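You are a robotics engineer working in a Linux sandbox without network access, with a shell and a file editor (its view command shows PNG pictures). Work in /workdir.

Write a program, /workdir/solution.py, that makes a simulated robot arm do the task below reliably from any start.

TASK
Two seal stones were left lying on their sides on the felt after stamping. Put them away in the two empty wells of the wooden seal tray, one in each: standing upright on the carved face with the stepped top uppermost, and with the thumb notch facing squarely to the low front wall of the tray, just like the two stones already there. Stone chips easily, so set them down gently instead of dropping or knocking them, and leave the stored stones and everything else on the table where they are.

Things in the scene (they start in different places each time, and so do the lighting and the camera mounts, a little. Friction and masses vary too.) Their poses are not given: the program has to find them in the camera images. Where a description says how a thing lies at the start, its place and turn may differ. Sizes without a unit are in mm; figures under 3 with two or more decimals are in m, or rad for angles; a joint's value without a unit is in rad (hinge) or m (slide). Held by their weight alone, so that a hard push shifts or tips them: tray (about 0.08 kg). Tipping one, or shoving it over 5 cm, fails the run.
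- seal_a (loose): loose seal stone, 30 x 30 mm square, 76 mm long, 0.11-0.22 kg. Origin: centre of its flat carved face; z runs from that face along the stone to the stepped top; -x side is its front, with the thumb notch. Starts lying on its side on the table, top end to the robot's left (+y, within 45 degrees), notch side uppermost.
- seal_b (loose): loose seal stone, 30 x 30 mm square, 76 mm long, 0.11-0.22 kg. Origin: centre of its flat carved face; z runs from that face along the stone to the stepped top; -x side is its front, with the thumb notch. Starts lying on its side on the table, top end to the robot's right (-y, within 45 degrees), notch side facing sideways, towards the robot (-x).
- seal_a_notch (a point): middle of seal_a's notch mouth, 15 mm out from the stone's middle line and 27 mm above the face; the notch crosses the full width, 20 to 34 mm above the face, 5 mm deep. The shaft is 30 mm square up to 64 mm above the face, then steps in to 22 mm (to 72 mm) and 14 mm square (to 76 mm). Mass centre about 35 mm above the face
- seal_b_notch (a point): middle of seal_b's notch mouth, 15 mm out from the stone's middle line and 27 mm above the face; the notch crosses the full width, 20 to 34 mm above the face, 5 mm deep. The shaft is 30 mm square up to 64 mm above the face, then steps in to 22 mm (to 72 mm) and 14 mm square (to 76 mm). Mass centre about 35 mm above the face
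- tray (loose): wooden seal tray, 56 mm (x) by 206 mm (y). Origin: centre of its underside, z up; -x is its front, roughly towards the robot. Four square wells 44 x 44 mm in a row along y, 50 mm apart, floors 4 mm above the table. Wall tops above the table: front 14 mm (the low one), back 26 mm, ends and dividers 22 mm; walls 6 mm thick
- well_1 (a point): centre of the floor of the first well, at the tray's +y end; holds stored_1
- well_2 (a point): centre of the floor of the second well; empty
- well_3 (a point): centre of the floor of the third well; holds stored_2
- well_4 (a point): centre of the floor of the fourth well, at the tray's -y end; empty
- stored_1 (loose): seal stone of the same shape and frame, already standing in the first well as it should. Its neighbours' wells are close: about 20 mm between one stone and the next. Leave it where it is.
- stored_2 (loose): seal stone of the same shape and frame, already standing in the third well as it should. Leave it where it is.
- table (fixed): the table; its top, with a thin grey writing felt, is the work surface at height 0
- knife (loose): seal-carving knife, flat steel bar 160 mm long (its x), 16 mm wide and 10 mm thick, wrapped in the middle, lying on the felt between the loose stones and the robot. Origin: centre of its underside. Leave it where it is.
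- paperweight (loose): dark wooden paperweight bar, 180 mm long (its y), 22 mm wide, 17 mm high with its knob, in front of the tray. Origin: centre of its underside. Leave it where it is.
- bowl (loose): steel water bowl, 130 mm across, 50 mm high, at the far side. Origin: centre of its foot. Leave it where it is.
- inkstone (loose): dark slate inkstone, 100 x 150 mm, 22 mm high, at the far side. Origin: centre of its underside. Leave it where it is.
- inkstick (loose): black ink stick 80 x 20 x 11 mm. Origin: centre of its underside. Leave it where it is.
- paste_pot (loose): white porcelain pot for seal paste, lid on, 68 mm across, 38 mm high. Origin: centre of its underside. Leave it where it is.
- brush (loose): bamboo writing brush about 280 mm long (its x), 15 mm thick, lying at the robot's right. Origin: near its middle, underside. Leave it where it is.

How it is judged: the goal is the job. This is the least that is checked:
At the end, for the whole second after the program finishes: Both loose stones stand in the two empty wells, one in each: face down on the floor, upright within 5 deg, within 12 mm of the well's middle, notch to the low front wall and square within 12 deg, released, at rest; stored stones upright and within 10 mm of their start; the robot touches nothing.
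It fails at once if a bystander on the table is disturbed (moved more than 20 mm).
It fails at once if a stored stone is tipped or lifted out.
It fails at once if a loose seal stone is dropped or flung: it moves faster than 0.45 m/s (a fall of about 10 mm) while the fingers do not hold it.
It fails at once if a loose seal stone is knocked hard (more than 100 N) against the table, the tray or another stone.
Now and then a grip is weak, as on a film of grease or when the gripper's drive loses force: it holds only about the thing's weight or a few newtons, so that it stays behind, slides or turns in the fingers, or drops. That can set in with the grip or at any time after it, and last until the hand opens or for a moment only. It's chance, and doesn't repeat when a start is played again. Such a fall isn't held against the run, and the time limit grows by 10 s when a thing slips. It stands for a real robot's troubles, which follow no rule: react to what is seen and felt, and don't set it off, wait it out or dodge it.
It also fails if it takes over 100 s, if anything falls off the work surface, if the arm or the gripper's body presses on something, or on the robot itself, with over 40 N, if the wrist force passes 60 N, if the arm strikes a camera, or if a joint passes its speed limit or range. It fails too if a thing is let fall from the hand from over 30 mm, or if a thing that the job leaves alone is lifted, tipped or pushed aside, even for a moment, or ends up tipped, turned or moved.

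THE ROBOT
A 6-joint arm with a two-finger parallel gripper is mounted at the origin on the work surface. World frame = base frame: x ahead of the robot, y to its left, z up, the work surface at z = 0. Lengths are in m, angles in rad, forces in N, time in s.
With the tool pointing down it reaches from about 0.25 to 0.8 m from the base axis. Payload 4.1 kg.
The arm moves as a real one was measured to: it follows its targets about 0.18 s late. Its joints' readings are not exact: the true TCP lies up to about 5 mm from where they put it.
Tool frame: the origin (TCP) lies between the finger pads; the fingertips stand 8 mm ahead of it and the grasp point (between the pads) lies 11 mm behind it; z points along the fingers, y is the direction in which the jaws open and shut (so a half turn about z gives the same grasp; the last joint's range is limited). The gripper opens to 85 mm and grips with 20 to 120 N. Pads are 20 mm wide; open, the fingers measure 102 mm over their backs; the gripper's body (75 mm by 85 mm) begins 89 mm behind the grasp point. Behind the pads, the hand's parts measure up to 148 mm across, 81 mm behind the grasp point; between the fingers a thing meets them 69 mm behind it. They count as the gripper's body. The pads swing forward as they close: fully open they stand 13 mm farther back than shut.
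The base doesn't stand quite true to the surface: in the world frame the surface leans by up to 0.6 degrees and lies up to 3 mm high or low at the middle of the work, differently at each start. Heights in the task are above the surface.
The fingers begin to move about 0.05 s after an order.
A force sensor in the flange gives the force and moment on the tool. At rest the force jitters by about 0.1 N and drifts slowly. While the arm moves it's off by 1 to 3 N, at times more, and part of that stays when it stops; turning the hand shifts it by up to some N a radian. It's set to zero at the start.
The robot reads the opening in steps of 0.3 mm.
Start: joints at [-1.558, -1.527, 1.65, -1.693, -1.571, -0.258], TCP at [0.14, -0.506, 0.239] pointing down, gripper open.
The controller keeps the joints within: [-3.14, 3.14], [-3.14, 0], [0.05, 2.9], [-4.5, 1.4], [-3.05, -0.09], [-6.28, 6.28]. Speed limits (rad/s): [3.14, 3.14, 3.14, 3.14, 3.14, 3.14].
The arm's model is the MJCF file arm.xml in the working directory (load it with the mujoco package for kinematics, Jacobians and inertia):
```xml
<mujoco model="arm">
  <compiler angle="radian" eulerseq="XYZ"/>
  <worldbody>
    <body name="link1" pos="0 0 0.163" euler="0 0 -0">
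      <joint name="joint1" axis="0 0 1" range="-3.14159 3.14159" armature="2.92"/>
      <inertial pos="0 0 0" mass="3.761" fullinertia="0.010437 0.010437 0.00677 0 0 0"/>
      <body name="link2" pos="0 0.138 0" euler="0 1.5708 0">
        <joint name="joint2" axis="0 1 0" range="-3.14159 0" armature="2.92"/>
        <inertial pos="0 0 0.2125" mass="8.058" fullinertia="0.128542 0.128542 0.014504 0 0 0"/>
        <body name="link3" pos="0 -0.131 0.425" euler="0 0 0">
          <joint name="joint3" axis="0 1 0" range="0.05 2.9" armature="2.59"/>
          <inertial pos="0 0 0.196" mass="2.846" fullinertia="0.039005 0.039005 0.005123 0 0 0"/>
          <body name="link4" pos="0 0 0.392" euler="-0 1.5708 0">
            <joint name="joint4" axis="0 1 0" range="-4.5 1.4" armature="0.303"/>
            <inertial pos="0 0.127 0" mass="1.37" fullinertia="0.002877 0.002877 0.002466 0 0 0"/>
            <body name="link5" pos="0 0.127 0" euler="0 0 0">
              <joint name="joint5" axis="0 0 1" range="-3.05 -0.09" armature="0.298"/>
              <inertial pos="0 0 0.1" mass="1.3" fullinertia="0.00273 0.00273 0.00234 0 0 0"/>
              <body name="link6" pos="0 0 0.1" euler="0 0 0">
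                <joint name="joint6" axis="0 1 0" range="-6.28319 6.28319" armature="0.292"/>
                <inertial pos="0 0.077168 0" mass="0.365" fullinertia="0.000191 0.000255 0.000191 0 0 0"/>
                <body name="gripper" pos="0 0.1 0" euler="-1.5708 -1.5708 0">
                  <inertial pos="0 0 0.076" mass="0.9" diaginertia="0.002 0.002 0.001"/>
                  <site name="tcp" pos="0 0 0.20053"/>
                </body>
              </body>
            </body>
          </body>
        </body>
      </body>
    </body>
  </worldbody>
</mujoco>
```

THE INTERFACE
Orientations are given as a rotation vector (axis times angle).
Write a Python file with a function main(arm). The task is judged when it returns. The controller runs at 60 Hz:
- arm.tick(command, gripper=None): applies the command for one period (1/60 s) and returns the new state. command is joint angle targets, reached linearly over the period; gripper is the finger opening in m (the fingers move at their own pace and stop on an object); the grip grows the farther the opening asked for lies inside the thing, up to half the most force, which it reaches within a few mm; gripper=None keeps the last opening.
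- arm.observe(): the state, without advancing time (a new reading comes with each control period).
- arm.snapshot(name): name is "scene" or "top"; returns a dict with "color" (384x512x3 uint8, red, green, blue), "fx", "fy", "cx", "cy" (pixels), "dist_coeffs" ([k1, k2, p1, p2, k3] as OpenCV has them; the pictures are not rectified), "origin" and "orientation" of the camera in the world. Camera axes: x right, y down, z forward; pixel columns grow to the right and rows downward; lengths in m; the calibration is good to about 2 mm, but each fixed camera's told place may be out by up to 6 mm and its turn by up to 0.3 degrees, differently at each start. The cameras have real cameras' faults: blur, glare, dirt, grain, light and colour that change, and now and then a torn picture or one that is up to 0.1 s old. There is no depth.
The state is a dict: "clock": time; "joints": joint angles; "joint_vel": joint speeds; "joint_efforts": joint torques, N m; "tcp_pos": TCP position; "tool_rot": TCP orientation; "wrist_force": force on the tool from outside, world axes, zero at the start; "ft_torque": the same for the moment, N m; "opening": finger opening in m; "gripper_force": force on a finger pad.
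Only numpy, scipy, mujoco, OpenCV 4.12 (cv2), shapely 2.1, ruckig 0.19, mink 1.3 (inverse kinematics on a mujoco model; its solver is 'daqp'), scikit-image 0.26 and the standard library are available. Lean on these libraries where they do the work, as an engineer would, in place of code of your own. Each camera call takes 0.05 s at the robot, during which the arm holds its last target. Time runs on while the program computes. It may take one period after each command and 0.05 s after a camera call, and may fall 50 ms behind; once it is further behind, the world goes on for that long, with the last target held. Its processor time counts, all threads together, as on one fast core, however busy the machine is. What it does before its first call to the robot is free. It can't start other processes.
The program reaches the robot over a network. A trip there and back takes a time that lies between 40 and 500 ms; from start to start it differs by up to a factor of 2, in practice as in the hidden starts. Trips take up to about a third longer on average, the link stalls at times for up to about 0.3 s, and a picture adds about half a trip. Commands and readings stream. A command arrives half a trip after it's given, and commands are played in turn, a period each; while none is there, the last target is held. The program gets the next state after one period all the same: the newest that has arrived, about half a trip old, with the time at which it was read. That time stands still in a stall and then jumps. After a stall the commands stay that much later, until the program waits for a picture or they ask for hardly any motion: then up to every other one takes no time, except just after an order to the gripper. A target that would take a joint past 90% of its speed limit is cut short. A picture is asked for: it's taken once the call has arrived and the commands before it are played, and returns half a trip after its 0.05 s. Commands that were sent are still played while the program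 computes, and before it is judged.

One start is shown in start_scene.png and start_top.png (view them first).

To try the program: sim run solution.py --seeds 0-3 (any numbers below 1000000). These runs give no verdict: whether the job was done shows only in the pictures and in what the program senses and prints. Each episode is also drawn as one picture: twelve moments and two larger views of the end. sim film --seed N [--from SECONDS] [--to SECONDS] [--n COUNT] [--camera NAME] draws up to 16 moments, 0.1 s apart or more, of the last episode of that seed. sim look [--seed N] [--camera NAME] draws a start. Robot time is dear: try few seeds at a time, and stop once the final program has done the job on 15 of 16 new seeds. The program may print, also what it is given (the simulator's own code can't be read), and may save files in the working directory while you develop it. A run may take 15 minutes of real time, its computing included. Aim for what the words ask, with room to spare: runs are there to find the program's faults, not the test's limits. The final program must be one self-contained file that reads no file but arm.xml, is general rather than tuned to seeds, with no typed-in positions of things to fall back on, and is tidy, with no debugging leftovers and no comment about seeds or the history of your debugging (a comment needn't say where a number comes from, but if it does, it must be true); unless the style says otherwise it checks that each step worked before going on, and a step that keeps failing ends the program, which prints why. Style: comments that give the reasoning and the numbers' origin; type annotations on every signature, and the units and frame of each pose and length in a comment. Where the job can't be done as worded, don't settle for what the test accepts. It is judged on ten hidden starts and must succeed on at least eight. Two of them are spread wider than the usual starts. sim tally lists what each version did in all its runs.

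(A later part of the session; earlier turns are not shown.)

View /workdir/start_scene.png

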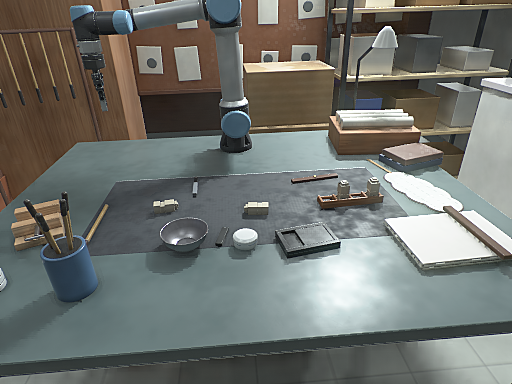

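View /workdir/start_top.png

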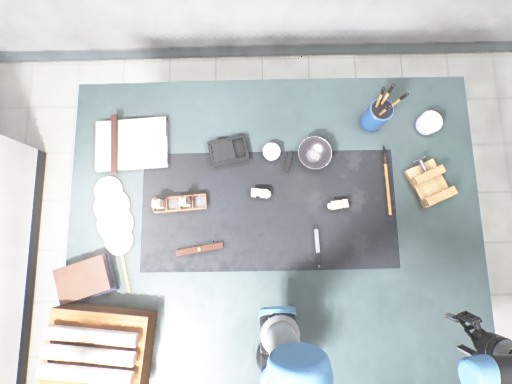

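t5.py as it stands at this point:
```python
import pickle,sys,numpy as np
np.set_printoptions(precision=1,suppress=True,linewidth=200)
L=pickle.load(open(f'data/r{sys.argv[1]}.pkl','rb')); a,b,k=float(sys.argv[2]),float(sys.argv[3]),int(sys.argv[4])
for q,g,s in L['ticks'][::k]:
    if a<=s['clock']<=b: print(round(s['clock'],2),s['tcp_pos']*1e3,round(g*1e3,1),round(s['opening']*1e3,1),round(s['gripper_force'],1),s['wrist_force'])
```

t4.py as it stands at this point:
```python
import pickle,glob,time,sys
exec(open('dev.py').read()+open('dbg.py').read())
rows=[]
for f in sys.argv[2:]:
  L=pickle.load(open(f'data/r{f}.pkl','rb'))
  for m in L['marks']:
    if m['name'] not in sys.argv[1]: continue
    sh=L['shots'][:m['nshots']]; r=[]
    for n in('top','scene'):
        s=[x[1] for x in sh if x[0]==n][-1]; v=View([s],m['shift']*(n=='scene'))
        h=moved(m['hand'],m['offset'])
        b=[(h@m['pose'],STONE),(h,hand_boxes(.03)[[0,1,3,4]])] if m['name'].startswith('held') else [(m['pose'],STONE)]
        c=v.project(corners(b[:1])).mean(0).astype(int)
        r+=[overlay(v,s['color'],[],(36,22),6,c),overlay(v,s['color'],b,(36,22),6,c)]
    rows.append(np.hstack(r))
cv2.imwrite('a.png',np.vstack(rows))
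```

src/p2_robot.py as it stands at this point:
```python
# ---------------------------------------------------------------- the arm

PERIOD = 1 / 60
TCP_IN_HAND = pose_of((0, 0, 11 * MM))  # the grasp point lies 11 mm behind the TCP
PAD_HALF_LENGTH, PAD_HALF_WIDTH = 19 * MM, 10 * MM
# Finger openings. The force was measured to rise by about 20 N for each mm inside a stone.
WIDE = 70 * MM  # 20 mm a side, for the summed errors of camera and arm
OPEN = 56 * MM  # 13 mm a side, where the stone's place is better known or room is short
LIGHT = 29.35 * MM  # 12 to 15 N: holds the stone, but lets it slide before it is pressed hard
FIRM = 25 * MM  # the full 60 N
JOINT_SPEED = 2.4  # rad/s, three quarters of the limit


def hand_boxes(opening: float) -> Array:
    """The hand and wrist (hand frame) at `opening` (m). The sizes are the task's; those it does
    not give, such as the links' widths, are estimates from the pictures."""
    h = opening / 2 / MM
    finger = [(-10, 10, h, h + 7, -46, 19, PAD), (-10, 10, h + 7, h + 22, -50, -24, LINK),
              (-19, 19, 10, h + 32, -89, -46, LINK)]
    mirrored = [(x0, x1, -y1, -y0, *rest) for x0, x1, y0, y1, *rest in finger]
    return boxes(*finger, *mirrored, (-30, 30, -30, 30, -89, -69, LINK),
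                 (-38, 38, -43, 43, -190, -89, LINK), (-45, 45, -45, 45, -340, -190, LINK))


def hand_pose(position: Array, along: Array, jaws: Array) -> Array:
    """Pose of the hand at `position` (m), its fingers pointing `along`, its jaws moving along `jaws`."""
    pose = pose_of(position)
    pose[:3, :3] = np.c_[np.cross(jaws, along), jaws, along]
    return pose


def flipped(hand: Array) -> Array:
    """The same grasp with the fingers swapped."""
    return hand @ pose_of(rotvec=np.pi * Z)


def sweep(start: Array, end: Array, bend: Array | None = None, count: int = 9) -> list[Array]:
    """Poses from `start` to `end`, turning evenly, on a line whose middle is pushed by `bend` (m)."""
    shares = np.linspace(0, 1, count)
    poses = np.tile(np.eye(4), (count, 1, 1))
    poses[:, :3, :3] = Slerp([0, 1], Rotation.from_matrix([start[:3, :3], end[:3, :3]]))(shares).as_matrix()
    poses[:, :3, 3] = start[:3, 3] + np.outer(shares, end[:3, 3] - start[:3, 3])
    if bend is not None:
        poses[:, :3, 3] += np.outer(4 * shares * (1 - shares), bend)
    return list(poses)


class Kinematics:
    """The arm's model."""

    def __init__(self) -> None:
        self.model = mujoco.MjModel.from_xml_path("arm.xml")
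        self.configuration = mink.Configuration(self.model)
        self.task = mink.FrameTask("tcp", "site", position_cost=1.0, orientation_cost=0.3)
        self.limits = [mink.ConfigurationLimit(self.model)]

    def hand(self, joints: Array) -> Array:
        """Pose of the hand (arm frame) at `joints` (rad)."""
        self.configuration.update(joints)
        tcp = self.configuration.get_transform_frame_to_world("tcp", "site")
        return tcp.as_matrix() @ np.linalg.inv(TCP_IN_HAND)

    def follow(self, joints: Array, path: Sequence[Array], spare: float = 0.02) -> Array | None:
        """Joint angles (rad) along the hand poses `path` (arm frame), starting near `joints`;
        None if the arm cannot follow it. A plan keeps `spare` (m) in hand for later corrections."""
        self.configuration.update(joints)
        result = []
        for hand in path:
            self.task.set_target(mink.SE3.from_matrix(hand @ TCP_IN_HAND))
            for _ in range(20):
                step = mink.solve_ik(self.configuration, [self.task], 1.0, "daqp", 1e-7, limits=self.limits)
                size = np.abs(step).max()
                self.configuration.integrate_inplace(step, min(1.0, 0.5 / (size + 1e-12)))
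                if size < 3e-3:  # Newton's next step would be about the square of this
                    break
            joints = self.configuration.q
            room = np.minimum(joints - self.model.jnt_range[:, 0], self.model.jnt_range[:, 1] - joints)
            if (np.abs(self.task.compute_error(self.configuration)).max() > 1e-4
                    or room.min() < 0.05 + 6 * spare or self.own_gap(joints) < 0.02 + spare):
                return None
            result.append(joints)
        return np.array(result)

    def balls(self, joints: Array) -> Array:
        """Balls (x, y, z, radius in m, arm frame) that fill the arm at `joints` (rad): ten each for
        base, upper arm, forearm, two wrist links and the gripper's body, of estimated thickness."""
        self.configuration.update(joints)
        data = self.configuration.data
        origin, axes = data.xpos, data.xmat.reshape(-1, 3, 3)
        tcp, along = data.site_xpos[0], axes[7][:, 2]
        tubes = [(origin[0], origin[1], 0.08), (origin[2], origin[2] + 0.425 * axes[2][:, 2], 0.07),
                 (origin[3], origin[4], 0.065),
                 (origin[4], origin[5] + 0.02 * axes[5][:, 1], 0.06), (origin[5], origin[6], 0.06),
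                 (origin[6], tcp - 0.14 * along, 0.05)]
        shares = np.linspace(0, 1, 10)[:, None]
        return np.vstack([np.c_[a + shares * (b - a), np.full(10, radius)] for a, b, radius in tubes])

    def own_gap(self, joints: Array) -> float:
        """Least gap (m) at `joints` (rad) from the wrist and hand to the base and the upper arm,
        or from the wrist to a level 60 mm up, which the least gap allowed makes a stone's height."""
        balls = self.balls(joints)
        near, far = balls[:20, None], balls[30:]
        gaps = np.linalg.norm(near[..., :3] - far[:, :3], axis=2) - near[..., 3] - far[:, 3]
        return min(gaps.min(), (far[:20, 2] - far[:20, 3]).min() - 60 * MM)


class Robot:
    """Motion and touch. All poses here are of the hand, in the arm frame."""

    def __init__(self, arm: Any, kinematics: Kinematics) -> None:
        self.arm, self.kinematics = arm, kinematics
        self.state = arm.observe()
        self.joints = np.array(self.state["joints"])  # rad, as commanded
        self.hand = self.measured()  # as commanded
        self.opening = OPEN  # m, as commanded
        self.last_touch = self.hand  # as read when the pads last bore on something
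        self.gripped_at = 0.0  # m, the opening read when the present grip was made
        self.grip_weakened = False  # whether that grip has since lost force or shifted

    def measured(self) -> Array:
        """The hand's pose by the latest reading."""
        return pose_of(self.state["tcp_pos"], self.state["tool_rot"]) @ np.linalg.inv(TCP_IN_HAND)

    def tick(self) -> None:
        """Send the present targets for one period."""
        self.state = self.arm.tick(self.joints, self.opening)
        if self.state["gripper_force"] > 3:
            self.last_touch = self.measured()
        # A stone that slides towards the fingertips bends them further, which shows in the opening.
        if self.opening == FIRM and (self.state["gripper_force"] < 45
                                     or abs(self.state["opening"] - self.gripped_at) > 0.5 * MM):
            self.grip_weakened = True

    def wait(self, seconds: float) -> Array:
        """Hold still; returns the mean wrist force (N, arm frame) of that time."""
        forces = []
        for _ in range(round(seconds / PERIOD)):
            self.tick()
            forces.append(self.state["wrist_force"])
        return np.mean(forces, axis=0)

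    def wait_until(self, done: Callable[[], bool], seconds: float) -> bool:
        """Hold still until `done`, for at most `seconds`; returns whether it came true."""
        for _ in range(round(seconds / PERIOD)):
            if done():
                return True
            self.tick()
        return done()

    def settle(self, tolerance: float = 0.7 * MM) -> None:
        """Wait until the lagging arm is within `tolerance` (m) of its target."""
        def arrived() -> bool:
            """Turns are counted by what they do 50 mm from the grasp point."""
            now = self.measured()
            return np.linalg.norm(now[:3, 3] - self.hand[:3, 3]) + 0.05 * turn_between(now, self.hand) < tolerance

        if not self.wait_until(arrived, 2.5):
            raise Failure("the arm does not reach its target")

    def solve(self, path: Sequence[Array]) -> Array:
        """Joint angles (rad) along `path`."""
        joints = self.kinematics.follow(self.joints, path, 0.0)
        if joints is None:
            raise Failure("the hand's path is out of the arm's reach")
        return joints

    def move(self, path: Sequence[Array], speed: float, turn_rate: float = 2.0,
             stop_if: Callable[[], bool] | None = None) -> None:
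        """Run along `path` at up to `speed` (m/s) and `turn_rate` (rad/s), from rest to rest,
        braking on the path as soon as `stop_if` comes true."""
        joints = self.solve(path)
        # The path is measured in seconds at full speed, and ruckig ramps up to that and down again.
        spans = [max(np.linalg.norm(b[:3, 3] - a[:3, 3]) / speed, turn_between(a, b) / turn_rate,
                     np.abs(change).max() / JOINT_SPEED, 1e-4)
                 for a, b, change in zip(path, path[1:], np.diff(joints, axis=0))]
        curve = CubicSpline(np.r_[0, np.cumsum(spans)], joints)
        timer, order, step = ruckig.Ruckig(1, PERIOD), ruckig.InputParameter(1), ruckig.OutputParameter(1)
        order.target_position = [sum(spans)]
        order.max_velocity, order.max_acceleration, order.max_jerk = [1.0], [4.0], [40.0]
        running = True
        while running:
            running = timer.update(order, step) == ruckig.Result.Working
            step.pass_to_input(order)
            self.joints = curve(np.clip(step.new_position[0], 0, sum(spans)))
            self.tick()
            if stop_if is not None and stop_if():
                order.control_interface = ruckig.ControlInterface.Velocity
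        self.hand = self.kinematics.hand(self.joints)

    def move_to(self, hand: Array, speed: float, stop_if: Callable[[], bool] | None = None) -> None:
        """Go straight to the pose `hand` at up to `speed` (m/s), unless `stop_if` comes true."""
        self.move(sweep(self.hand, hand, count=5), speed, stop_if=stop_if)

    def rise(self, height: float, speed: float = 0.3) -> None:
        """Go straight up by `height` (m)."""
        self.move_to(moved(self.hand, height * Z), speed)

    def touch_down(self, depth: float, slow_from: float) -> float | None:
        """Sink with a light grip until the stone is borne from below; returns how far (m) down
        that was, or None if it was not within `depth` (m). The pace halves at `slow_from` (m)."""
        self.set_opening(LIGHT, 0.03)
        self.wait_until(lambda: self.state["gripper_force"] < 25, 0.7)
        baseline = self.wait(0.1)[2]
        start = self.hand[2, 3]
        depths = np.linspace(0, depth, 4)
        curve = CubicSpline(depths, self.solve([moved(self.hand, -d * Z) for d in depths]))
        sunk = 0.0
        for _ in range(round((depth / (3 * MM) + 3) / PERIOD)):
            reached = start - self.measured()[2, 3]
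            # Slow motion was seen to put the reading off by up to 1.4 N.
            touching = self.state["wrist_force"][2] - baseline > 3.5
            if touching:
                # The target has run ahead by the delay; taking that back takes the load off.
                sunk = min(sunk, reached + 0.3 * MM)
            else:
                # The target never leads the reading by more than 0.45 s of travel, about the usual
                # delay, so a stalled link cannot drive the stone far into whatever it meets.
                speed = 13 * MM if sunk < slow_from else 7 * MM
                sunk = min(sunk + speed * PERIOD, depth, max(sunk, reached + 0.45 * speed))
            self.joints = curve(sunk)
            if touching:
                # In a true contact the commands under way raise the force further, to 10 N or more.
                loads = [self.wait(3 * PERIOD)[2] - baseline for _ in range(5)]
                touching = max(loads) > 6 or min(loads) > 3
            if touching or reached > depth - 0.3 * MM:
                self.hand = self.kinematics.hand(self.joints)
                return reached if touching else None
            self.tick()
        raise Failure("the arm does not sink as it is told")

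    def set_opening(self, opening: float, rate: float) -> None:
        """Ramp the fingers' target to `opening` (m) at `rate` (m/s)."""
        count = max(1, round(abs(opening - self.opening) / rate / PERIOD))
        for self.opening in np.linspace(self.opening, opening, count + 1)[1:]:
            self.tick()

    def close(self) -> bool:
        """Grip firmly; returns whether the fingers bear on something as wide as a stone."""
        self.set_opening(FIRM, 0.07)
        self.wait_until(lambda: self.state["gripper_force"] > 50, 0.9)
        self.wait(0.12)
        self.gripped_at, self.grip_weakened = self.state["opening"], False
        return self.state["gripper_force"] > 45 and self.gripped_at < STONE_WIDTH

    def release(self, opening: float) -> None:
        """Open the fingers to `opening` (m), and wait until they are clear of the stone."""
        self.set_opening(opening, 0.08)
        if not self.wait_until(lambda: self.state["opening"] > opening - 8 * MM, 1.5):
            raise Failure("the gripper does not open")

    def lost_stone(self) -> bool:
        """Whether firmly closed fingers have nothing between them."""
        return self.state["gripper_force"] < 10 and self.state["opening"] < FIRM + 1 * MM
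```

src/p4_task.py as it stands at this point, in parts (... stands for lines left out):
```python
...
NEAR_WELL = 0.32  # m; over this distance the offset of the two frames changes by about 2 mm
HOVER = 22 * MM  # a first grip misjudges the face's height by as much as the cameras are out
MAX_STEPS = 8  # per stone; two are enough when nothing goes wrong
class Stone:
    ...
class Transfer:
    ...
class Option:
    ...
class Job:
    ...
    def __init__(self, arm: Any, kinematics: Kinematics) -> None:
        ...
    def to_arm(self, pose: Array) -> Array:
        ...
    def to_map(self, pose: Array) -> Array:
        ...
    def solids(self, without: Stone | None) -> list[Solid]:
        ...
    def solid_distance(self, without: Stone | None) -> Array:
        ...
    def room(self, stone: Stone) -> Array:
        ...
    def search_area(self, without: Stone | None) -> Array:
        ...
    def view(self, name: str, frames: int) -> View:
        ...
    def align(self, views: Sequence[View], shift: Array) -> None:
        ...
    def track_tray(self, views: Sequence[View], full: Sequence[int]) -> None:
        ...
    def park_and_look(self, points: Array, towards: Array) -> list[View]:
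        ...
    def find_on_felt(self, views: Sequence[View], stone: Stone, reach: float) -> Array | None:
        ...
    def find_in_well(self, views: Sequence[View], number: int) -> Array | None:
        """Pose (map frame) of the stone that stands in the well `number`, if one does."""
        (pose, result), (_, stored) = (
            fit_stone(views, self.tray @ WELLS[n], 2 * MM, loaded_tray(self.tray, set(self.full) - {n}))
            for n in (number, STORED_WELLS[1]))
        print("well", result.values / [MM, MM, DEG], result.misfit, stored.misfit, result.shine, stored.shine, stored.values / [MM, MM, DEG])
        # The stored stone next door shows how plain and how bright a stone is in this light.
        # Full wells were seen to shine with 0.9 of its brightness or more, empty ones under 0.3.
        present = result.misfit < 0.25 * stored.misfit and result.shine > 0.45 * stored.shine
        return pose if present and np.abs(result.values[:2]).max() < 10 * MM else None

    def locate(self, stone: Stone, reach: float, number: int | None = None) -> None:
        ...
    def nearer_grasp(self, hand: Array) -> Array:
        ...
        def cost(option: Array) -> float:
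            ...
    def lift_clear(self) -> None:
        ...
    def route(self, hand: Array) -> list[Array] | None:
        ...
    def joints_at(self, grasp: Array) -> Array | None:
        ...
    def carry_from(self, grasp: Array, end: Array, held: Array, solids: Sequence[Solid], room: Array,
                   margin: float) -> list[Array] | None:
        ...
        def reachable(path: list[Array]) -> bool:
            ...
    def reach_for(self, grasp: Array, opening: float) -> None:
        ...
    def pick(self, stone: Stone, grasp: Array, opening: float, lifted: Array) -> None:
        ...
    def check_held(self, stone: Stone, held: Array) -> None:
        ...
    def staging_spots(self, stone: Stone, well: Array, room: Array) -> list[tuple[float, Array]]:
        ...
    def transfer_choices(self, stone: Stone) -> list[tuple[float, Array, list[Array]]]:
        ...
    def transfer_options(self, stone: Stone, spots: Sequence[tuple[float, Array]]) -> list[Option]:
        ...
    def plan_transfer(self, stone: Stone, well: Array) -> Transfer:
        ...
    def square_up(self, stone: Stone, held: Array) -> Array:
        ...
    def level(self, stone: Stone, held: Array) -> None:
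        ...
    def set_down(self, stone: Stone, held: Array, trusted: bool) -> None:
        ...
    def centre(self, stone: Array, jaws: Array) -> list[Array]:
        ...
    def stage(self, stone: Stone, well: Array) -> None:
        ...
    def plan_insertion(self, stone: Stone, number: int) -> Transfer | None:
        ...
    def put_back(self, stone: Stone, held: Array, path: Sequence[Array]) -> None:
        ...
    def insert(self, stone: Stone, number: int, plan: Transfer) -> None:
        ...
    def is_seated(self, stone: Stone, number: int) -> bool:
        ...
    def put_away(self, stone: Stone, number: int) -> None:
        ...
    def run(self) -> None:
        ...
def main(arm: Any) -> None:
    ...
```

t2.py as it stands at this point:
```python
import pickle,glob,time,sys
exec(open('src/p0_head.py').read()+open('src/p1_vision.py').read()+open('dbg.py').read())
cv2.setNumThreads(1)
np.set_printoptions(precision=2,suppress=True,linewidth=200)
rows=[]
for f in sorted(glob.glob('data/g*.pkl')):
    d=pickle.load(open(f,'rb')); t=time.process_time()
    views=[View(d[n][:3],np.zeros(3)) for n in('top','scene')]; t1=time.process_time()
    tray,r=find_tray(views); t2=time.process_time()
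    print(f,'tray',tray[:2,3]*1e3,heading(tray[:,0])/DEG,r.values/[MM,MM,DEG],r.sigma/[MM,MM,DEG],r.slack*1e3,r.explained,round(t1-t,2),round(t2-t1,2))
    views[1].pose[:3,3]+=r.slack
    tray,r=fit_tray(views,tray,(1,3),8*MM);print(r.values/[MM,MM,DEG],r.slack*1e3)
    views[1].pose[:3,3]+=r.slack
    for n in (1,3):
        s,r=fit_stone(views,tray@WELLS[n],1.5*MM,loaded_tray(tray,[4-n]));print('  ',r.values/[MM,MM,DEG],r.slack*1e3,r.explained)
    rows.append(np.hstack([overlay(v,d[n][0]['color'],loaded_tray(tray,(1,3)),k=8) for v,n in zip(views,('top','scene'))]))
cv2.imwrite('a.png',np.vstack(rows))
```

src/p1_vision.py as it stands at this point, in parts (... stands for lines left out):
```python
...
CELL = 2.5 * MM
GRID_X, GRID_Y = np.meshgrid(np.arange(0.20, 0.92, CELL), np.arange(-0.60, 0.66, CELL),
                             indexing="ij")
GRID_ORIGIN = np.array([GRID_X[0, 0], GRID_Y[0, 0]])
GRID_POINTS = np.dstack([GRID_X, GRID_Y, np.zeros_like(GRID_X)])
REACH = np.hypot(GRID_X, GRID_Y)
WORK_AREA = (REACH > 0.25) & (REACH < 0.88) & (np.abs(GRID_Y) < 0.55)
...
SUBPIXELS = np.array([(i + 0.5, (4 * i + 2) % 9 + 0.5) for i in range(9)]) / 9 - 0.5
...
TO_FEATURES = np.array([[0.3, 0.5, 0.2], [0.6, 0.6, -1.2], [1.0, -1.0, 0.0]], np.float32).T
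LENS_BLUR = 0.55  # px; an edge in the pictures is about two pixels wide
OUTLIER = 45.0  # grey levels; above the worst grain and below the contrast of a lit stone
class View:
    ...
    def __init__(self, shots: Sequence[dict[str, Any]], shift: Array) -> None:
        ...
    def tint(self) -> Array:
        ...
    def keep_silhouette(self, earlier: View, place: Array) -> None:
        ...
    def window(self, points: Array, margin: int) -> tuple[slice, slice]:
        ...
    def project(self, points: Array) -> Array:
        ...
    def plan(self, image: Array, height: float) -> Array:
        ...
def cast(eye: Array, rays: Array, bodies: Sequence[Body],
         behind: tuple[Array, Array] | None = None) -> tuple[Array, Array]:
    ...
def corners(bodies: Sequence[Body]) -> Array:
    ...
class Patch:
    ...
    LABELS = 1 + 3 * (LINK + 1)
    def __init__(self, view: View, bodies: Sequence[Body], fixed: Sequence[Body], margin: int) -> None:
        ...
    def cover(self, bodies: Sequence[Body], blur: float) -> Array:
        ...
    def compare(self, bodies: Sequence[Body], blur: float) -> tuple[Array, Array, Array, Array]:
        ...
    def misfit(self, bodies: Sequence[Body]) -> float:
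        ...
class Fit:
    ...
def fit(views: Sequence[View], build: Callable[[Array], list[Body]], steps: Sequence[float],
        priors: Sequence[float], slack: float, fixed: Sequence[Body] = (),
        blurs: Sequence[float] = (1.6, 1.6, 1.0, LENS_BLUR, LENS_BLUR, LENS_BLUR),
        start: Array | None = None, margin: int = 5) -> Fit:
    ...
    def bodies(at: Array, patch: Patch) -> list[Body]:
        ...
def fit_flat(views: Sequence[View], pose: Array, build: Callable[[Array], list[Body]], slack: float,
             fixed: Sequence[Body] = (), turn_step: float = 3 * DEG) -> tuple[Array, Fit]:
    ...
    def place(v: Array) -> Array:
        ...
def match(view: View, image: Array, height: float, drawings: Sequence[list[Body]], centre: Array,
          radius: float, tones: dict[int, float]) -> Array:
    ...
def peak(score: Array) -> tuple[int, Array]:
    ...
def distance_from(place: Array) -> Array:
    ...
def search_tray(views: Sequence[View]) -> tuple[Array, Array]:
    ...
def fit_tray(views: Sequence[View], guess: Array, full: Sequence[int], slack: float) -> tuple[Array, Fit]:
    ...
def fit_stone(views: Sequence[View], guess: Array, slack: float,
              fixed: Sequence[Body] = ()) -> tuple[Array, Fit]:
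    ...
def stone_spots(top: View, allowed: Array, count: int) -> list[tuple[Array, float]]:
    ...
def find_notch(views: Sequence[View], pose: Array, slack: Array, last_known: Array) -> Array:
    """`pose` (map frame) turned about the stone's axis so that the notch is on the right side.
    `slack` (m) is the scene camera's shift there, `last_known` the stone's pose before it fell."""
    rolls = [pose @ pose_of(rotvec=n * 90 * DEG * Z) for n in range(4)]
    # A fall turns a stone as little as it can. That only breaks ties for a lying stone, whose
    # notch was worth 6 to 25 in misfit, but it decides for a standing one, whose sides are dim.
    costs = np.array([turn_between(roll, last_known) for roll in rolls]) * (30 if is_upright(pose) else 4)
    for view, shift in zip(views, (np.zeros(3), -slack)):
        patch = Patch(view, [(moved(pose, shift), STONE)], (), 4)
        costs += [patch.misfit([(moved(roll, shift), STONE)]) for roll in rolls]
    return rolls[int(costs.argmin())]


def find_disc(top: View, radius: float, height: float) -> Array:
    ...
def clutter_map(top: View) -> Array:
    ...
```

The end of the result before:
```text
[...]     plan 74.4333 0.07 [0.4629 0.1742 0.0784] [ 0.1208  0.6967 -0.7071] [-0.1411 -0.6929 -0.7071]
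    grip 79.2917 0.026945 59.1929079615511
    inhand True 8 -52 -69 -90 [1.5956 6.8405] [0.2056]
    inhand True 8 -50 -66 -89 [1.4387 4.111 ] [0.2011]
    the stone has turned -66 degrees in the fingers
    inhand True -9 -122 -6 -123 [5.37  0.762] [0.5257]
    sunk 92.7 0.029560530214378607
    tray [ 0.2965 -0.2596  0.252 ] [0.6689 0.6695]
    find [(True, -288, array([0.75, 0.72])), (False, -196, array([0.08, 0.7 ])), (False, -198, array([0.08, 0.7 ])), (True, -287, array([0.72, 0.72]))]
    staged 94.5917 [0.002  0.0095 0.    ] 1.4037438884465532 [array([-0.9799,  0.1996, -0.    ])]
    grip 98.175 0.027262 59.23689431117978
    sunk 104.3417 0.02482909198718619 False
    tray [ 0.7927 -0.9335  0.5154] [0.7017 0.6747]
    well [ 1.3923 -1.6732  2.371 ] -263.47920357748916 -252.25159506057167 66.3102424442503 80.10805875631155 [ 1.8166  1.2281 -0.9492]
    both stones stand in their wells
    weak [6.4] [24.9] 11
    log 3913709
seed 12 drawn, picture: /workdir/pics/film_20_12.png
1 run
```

```bash
cd /workdir; python t5.py 3913709 5.8 8 6; echo; python t5.py 3913709 16.3 18.5 6; echo; python t5.py 3913709 24.2 26.5 6; python - <<'E'
import pickle,glob,numpy as np
for f in sorted(glob.glob('data/r*.pkl')):
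    T=pickle.load(open(f,'rb'))['ticks']; o=[];cur=[]
    for q,g,s in T+[(0,0,0)]:
        if g==0.025: cur.append(s)
        elif cur:
            k=[i for i,x in enumerate(cur) if x['gripper_force']>50]
            if k:
                c=cur[k[0]+7:]; o.append((round(min([x['gripper_force'] for x in c]+[99])),sorted({round(x['opening']*1e3,1) for x in c})[:4]))
            cur=[]
    print(f[6:13],o)
E
```

```text
5.86 [604.5 176.8  21.8] 25.0 29.2 16.8 [-0.9  1.4  6.3]
5.96 [604.6 176.8  22.2] 25.0 26.6 59.5 [-1.   1.5  5. ]
6.07 [604.6 176.8  22.2] 25.0 26.6 59.5 [-0.1  1.4  5. ]
6.16 [604.6 176.8  22.2] 25.0 27.3 46.4 [-0.5  0.4  1.7]
6.27 [604.6 176.8  22.1] 25.0 27.9 35.5 [-0.1  0.7  1.9]
6.36 [604.3 176.8  22.8] 25.0 27.9 35.1 [-0.1  0.4 -1.8]
6.45 [604.3 176.8  25.9] 25.0 27.9 34.1 [ 0.1  0.2 -2.7]
6.56 [604.4 176.8  31.8] 25.0 26.3 59.4 [-1.7  0.3 -2. ]
6.66 [604.4 176.8  36.3] 25.5 26.3 59.4 [-0.6  0.3 -0.8]
6.75 [604.4 176.8  38.4] 28.4 26.3 59.4 [-0.2  0.7 -0.6]
6.86 [604.4 176.8  39.2] 29.4 26.9 52.8 [-0.2  0.7 -1.2]
6.97 [604.4 176.8  39.5] 29.4 29.5 11.3 [ 0.1  0.9 -1.2]
7.03 [604.4 176.8  39.5] 29.4 29.5 10.2 [-0.1  0.9 -1.2]
7.15 [604.4 176.8  39.6] 29.4 29.5 10.2 [-0.1  0.7 -1.6]
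7.25 [604.4 176.8  39.6] 29.4 29.5 10.2 [-0.1  0.7 -1.1]
7.37 [604.4 176.8  39.1] 29.4 29.5 10.2 [-0.4  0.6 -1.2]
7.47 [604.4 176.8  38.2] 29.4 29.5 10.2 [-0.2  0.3 -1. ]
7.57 [604.4 176.8  37. ] 29.4 29.5 10.2 [-0.   0.3 -1. ]
7.67 [604.4 176.8  35.7] 29.4 29.5 10.2 [-0.7  0.2 -1.1]
7.76 [604.4 176.8  34.5] 29.4 29.5 10.2 [-0.5  0.6 -1.1]
7.86 [604.4 176.8  33.2] 29.4 29.5 10.2 [-0.4  0.3 -1. ]
7.97 [604.4 176.8  31.8] 29.4 29.5 10.2 [-0.5  0.7 -1.1]

16.39 [601.1 177.9  22.2] 25.0 26.6 59.4 [1.  0.3 5.3]
16.48 [601.1 177.9  22.2] 25.0 26.6 59.5 [1.5 0.4 5.2]
16.59 [601.  177.9  21.9] 25.0 29.8 3.2 [ 1.6 -0.2  0.8]
16.68 [601.  177.9  21.8] 25.0 29.8 3.0 [ 1.7 -0.3  0.9]
16.79 [600.9 177.9  22.2] 26.0 29.8 3.6 [ 1.6 -0.7  0.3]
16.88 [600.9 177.9  23.3] 28.9 29.8 3.8 [ 1.2 -0.7  0.2]
16.98 [601.  177.9  24.2] 29.4 27.9 34.5 [ 1.5 -0.4  0.1]
17.09 [600.9 178.   24.3] 29.4 29.5 10.6 [ 1.5 -0.4 -1.7]
17.18 [600.9 178.   24.4] 29.4 29.5 10.1 [ 1.4 -0.2 -1.9]
17.27 [600.9 178.   24.1] 29.4 29.5 10.1 [ 1.4 -0.6 -1.9]
17.38 [601.  177.9  23.7] 29.4 29.5 10.9 [-0.5  0.6 11.1]
17.48 [601.2 177.9  23.5] 29.4 29.5 11.2 [-1.7  0.8 14.1]
17.58 [601.2 177.8  23.7] 29.4 29.5 10.7 [ 0.6 -1.2  7.2]
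17.68 [601.1 177.8  23.7] 37.5 29.5 10.4 [ 1.7 -1.5  3.8]
17.79 [601.  177.9  23.6] 45.6 33.0 0.0 [ 0.8 -0.5  0. ]
17.88 [600.9 177.9  23.5] 53.7 39.9 0.0 [ 1.2 -0.7  0.3]
17.98 [600.9 177.9  23.6] 61.9 47.6 0.0 [ 1.2 -0.4  0.3]
18.08 [600.9 177.9  23.6] 70.0 55.8 0.0 [ 1.2 -0.4  0.2]
18.18 [600.9 177.9  23.6] 70.0 64.0 0.0 [ 1.2 -0.5  0.1]
18.27 [600.9 177.9  23.6] 70.0 69.7 0.0 [ 1.1 -0.6 -0.1]
18.38 [600.9 177.9  23.6] 70.0 70.1 0.0 [ 1.2 -0.5  0. ]
18.48 [600.8 177.9  24.3] 70.0 70.1 0.0 [ 1.  -0.2 -0.7]

24.2 [597.3 178.2  21.8] 25.0 31.1 0.0 [ 1.7 -0.3  0.2]
24.32 [597.5 178.3  22.2] 25.0 26.6 59.4 [1.4 0.6 5. ]
24.43 [597.5 178.3  22.2] 25.0 26.6 59.4 [2.  0.4 4.7]
24.52 [597.4 178.3  22. ] 25.0 29.5 11.5 [ 2.2 -0.   1.5]
24.62 [597.4 178.2  21.9] 25.0 29.5 8.9 [ 2.4 -0.1  1. ]
24.73 [597.2 178.2  22.6] 25.0 29.5 8.7 [ 2.  -0.4 -0.1]
24.81 [597.2 178.2  24.7] 25.0 29.5 8.3 [ 0.9  0.4 -0.2]
24.93 [597.3 178.3  28.5] 26.0 29.5 7.5 [ 1.9 -0.  -0.8]
25.02 [597.3 178.3  30.2] 28.9 29.5 7.1 [ 1.7 -0.5 -0.8]
25.11 [597.3 178.2  30.9] 29.4 27.9 27.3 [ 1.3 -0.9  0.5]
25.22 [597.3 178.3  31.1] 29.4 29.5 9.2 [ 1.4 -0.4 -1.9]
25.31 [597.2 178.3  31.1] 29.4 29.5 8.3 [ 1.3 -0.4 -2. ]
25.43 [597.3 178.3  30.7] 29.4 29.5 8.6 [0.8 0.3 2.4]
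25.52 [597.4 178.2  30.5] 29.4 29.5 9.0 [-0.6  0.2 10.5]
25.62 [597.5 178.2  29.9] 29.4 29.5 10.1 [-0.6  1.8 13. ]
25.73 [597.5 178.2  30.2] 32.1 29.5 9.2 [ 1.5 -0.3  2.2]
25.82 [597.4 178.2  30.2] 40.2 29.5 9.0 [ 1.3 -0.  -0.1]
25.93 [597.3 178.3  30.3] 48.3 35.2 0.0 [1.1 0.5 0.1]
26.02 [597.3 178.3  30.4] 56.4 43.1 0.0 [1.2 0.3 0.1]
26.12 [597.3 178.3  30.4] 64.6 50.4 0.0 [1.3 0.1 0.1]
26.23 [597.3 178.3  30.4] 70.0 59.3 0.0 [1.2 0.2 0.3]
26.32 [597.3 178.3  30.4] 70.0 66.6 0.0 [1.4 0.3 0.5]
26.42 [597.3 178.3  30.4] 70.0 70.1 0.0 [1.1 0.2 0.5]
3709081 [(5, [26.3, 26.6, 27.9, 29.2]), (59, [26.6]), (59, [27.3]), (59, [26.6]), (59, [27.3])]
3819408 [(58, [26.3]), (59, [26.9]), (59, [26.6]), (59, [26.9])]
3890253 [(59, [26.3, 26.6]), (59, [27.3]), (58, [26.3]), (59, [27.3])]
3898525 [(59, [26.6]), (59, [27.3]), (59, [26.6]), (58, [27.3, 27.6])]
3899258 [(59, [26.6]), (59, [26.6]), (59, [27.3]), (59, [26.3]), (58, [27.3])]
3913709 [(34, [26.3, 26.6, 27.3, 27.9]), (3, [26.6, 26.9, 29.2, 29.5]), (8, [26.6, 26.9, 29.2, 29.5]), (59, [26.6]), (59, [27.3]), (59, [27.3]), (59, [26.6, 26.9]), (59, [27.3])]
3920683 [(58, [26.3]), (59, [26.9, 27.3]), (59, [26.9]), (59, [26.9]), (58, [26.3]), (59, [26.9, 27.3])]
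3974622 [(0, [25.0, 25.7, 26.6, 27.3]), (59, [26.6]), (59, [27.6]), (59, [26.6]), (59, [27.6])]
3983440 [(59, [26.3]), (59, [27.3]), (59, [26.6]), (59, [27.3])]
4052915 [(59, [26.6]), (59, [27.3]), (59, [26.6]), (28, [27.3, 28.2, 28.5]), (59, [27.3])]
4159305 [(59, [26.6])]
4211639 [(59, [26.3, 26.6]), (59, [27.3]), (0, [25.0, 25.4, 26.0, 26.3]), (0, [25.0, 25.4, 26.3, 26.6]), (59, [26.6]), (59, [27.3])]
4249234 [(59, [26.6, 26.9]), (59, [27.6]), (19, [27.6, 28.8, 29.2]), (58, [27.6]), (59, [26.6]), (58, [27.6])]
```

```bash
cd /workdir; python - <<'E'
exec(open('ed.py').read())
load('src/p2_robot.py')
rep('''        depths = np.linspace(0, depth, 4)
''','''        # A hand that leans far over may not get all the way down for its own wrist.
        while depth > 4 * MM and self.kinematics.follow(self.joints, [moved(self.hand, -depth * Z)], 0.0) is None:
            depth -= 3 * MM
        depths = np.linspace(0, depth, 4)
''')
save()
load('src/p4_task.py')
rep("0.9 of its brightness","0.7 of its brightness")
save()
load('src/p1_vision.py')
rep("worth 6 to 25 in misfit","worth 5 to 20 in misfit")
rep("    return rolls[int(costs.argmin())]","    print('notch', costs - costs.min(), [(-r[:3, 0]).round(1) for r in rolls])\n    return rolls[int(costs.argmin())]")
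save()
E
cat src/p[0-4]*.py src/spy.py > dev.py
cat dev.py - > inj.py <<'E'

_st=Job.stage; _C=[]
def _s(self,stone,well):
    _st(self,stone,well); _C.append(1); r=self.robot
    if len(_C)>2 or not is_upright(stone.pose): return
    p=self.to_arm(stone.pose); room=self.room(stone)
    d=-p[:3,0] if len(_C)==1 else max((p[:3,1],-p[:3,1]),key=lambda v:lookup(room,p[:3,3]+.06*v))
    print('PUSH',d,'notch was',-p[:3,0],lookup(room,p[:3,3]+.06*d))
    h=self.nearer_grasp(hand_pose(p[:3,3]-.04*d+.07*Z,-Z,d))
    self.reach_for(h,0.0); r.move_to(moved(h,.05*d),.08); r.settle(); stone.seen=False
Job.stage=_s
E
sim run inj.py --seeds 15 | cut -c1-300; python t4.py found $(ls -t data/r*|head -1|tr -dc 0-9)
```

View /workdir/a.png

```text
seed 15: ran (74.59 s, 5.91 s of it while the program computed)
  peaks (forces smoothed over 0.04 s; joint_speed as a share of its limit): {'wrist_N': 21.35, 'joint_speed': 0.76}
  printed:
    tray [0.5107 0.2541] -15.711376167553489 [ 0.6903 -0.937  -0.7114] [0.6928 0.596 ] [-0.005  0.005  0.   ] [-0.0024 -0.0016  0.    ]
    stone [ 0.6297 -0.1592  0.015 ] 102.16530763231259 [0.9213 0.8181] -630.5792719236919
    stone [0.562  0.0705 0.015 ] -48.65785901121063 [0.9224 0.8191] -615.3948481123512
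    plan 0.0 0.07 [0.4639 0.074  0.0784] [-0.4671  0.5309 -0.7071] [-0.1915 -0.6807 -0.7071]
    grip 5.9 0.026311 58.87221461810717
    inhand False -1 -154 -1 -153 [8.1864 0.0156] [0.7624]
    sunk 14.5333 0.030630433360187344
    tray [0.0887 0.0561 0.0836] [0.6919 0.5894]
    find [(True, -249, array([0.88, 0.73])), (False, -134, array([0.12, 0.65])), (False, -137, array([0.14, 0.65])), (True, -249, array([0.88, 0.72]))]
    notch [ 0.     48.5846 89.7209 44.7532] [array([-1. ,  0.2, -0. ]), array([-0.2, -1. , -0. ]), array([ 1. , -0.2, -0. ]), array([ 0.2,  1. , -0. ])]
    staged 21.1917 [-0.0027  0.0054  0.    ] 4.075453811795547 [array([-0.9626,  0.2708, -0.    ]), array([-0.2708, -0.9626,  0.    ])]
    PUSH [-0.9626  0.2708 -0.    ] notch was [-0.9626  0.2708 -0.    ] 0.03473110997362451
    tray [0.0427 0.032  0.0871] [0.6905 0.6028]
    find [(True, -168, array([0.25, 0.7 ])), (False, -118, array([0.08, 0.59])), (False, -118, array([0.09, 0.63])), (True, -232, array([0.81, 0.66])), (False, -195, array([ 0.24, -0.14])), (False, -204, array([ 0.24, -0.14])), (True, -95, array([ 0.18, -0.22]))]
    notch [ 0.     47.9532 91.1467 44.4296] [array([-1. ,  0.2, -0. ]), array([-0.2, -1. , -0. ]), array([ 1. , -0.2, -0. ]), array([ 0.2,  1. , -0. ])]
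    grip 31.4667 0.027262 58.39179758444743
    sunk 38.2083 0.022866136674371235 False
    tray [-0.0769 -0.1759 -0.0757] [0.6809 0.5755]
    well [-0.4923  0.0363  0.8023] -143.99860063714047 -140.28853402413654 100.2088840080539 85.21538706755581 [0.3671 1.0776 1.682 ]
    plan 40.025 0.07 [0.4561 0.046  0.0784] [ 0.149  -0.6912 -0.7071] [ 0.1915  0.6807 -0.7071]
    grip 44.4667 0.026311 58.93767916359138
    inhand False 1 -147 0 -147 [-1.0875  5.3849] [0.7735]
    sunk 51.4167 0.02221825009503664
    tray [-0.0687 -0.2191 -0.077 ] [0.6827 0.5985]
    find [(True, -244, array([0.83, 0.76])), (False, -119, array([0.08, 0.62])), (False, -117, array([0.09, 0.63])), (True, -244, array([0.83, 0.74]))]
    notch [ 0.     48.9981 97.6905 47.3668] [array([-0.2, -1. , -0. ]), array([ 1. , -0.2, -0. ]), array([ 0.2,  1. , -0. ]), array([-1. ,  0.2, -0. ])]
    staged 53.75 [0.002  0.0032 0.    ] 1.7356087178324686 [array([ 0.9626, -0.2708,  0.    ])]
    PUSH [-0.9626  0.2708  0.    ] notch was [-0.2708 -0.9626 -0.    ] 0.03605551275463989
    tray [-0.0902 -0.3413 -0.0534] [0.6833 0.5841]
    find [(True, -161, array([0.26, 0.74])), (False, -106, array([0.1 , 0.56])), (False, -105, array([0.09, 0.58])), (True, -229, array([0.85, 0.7 ])), (False, -209, array([ 0.26, -0.24])), (False, -206, array([ 0.26, -0.25])), (True, -100, array([ 0.2 , -0.25]))]
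    notch [ 0.     48.697  97.636  46.9848] [array([-0.2, -1. , -0. ]), array([ 1. , -0.2, -0. ]), array([ 0.2,  1. , -0. ]), array([-1. ,  0.2, -0. ])]
    grip 64.3 0.027262 58.48299954485256
    sunk 70.45 0.023595371248788785 False
    tray [ 0.1134 -0.5225 -0.2646] [0.697  0.6016]
    well [-1.6925 -0.9358 -0.4206] -179.6664881975036 -121.46183336582337 93.11437794145161 82.06413425586098 [-0.4368  0.2306  4.6433]
    both stones stand in their wells
    weak [] [] 0
    log 3849802
seed 15 drawn, picture: /workdir/pics/film_21_15.png
1 run
```

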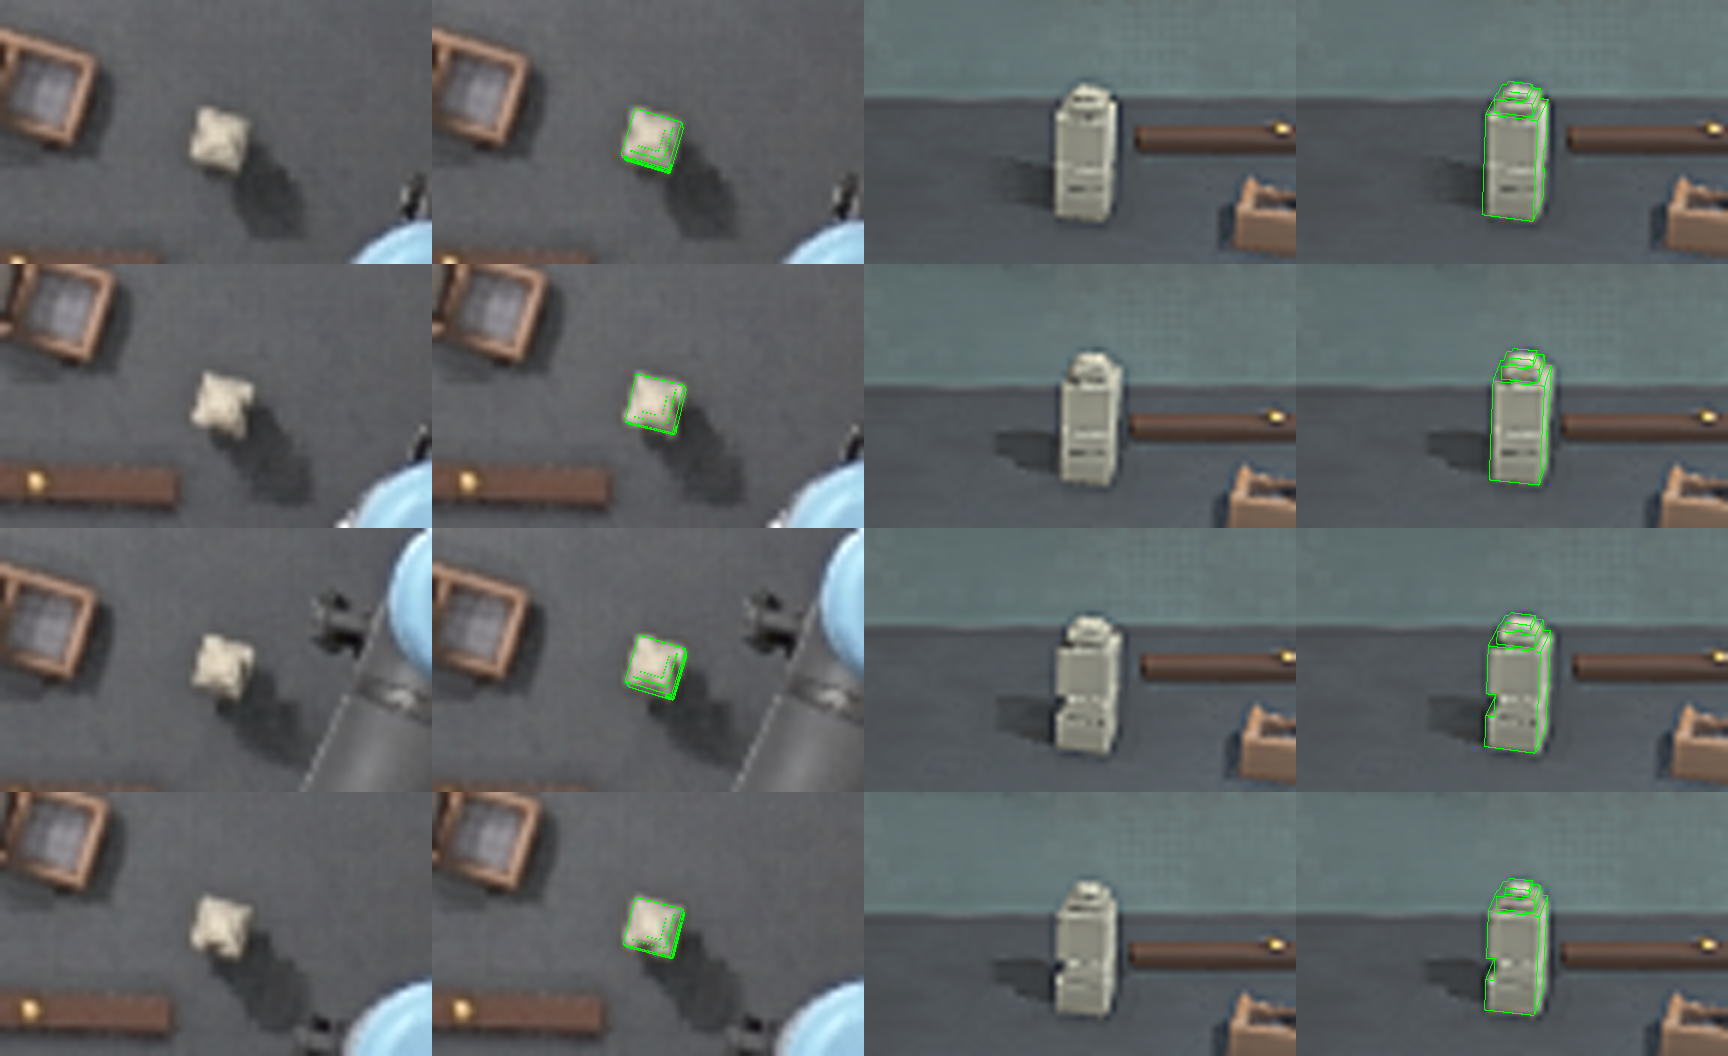

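```bash
cd /workdir; cat dev.py - > inj.py <<'E'

def _run(self):
    r=self.robot; self.calibrated=True
    self.stones.sort(key=lambda stone: np.linalg.norm(stone.pose[:3, 3] - self.tray[:3, 3]))
    for k,stone in enumerate(self.stones):
        self.lift_clear(); self.stage(stone,np.array([.55,.0,0]) if k==0 else np.array([.55,-.3,0]))
        p=self.to_arm(stone.pose); room=self.room(stone); isb=abs(p[0,0])>.7
        d=-p[:3,0] if not isb else None
        if isb: d=max((p[:3,1],-p[:3,1]),key=lambda v:v[1]*np.sign(-p[0,0]+1e-9)*0+lookup(room,p[:3,3]+.06*v))
        print('PUSH',d,'notch was',-p[:3,0],lookup(room,p[:3,3]+.06*d))
        if isb: # also yaw it half a turn in belief-free manner is not possible; push only
            pass
        h=self.nearer_grasp(hand_pose(p[:3,3]-.04*d+.087*Z,-Z,d))
        self.reach_for(h,0.0); r.move_to(moved(h,.07*d),.2); r.settle()
        self.locate(stone,.2); print('AFTER notch',-stone.pose[:3,0],'top',stone.pose[:3,2])
Job.run=_run
E
sim run inj.py --seeds 6 | cut -c1-200 | grep -v ^....tray; python t4.py found $(ls -t data/r*|head -1|tr -dc 0-9)
```

View /workdir/a.png

```text
seed 6: ran (44.2 s, 4.37 s of it while the program computed)
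  peaks (forces smoothed over 0.04 s; joint_speed as a share of its limit): {'wrist_N': 12.4, 'joint_speed': 0.76}
  printed:
    stone [0.4938 0.0086 0.015 ] 110.02944198736897 [0.8917 0.651 ] -447.1174229723785
    stone [ 0.5257 -0.2238  0.015 ] -97.92602922671611 [0.9036 0.7218] -521.3439033929075
    plan 0.0 0.07 [0.5987 0.0056 0.0784] [ 0.2422 -0.6643 -0.7071] [ 0.0622  0.7044 -0.7071]
    grip 6.1083 0.026945 59.62391372770071
    inhand False -7 -105 -4 -105 [8.2937 6.3566] [0.4162]
    sunk 12.1917 0.016938435660646713
    find [(True, -167, array([0.73, 0.37])), (False, -45, array([0.19, 0.12])), (False, -47, array([0.21, 0.13])), (True, -171, array([0.74, 0.4 ]))]
    notch [ 0.     47.8008 97.9302 42.9779] [array([-0.1, -1. , -0. ]), array([ 1. , -0.1, -0. ]), array([ 0.1,  1. , -0. ]), array([-1. ,  0.1, -0. ])]
    staged 14.8417 [-0.0036 -0.0002  0.    ] 0.8660288217740579 [array([-0.9961,  0.088 , -0.    ])]
    PUSH [-0.088  -0.9961 -0.    ] notch was [-0.088  -0.9961 -0.    ] 0.07668930825088983
    find [(True, 16, array([-0.12, -0.13])), (False, -50, array([0.12, 0.18])), (False, -44, array([0.15, 0.12])), (True, -161, array([0.75, 0.31])), (False, -246, array([ 0.25, -0.09])), (False, -244
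    notch [  0.      49.4416 100.1749  45.1359] [array([-0.1, -1. , -0. ]), array([ 1. , -0.1, -0. ]), array([ 0.1,  1. , -0. ]), array([-1. ,  0.1, -0. ])]
    AFTER notch [-0.0717 -0.9974 -0.    ] top [0. 0. 1.]
    plan 21.8083 0.07 [ 0.4213 -0.2656  0.0784] [ 0.0975  0.7004 -0.7071] [-0.0622 -0.7044 -0.7071]
    grip 26.725 0.026945 59.33749241754413
    inhand False 0 -134 -2 -132 [-1.8056  1.6219] [0.4951]
    sunk 33.2167 0.02012155310343606
    find [(True, -245, array([0.78, 0.49])), (False, -48, array([0.03, 0.23])), (False, -50, array([0.04, 0.24])), (True, -146, array([0.66, 0.14]))]
    notch [ 0.     47.4918 95.7132 59.131 ] [array([-1. ,  0.1, -0. ]), array([-0.1, -1. , -0. ]), array([ 1. , -0.1, -0. ]), array([ 0.1,  1. , -0. ])]
    staged 35.1167 [0.0019 0.0007 0.    ] 0.48081852982937695 [array([ 0.9961, -0.088 ,  0.    ])]
    PUSH [-0.088  -0.9961 -0.    ] notch was [-0.9961  0.088  -0.    ] 0.08750000000000001
    find [(True, -31, array([ 0.47, -0.06])), (False, -56, array([0.06, 0.23])), (False, -56, array([0.05, 0.27])), (True, -134, array([0.6 , 0.05])), (False, -55, array([0.19, 0.2 ])), (False, -55, a
    notch [ 0.     36.3188 85.1114 57.3621] [array([-1. ,  0.2, -0. ]), array([-0.2, -1. , -0. ]), array([ 1. , -0.2, -0. ]), array([ 0.2,  1. , -0. ])]
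    AFTER notch [-0.9704  0.2416 -0.    ] top [0. 0. 1.]
    both stones stand in their wells
    weak [] [] 0
    log 4255237
seed 6 drawn, picture: /workdir/pics/film_22_6.png
1 run
```

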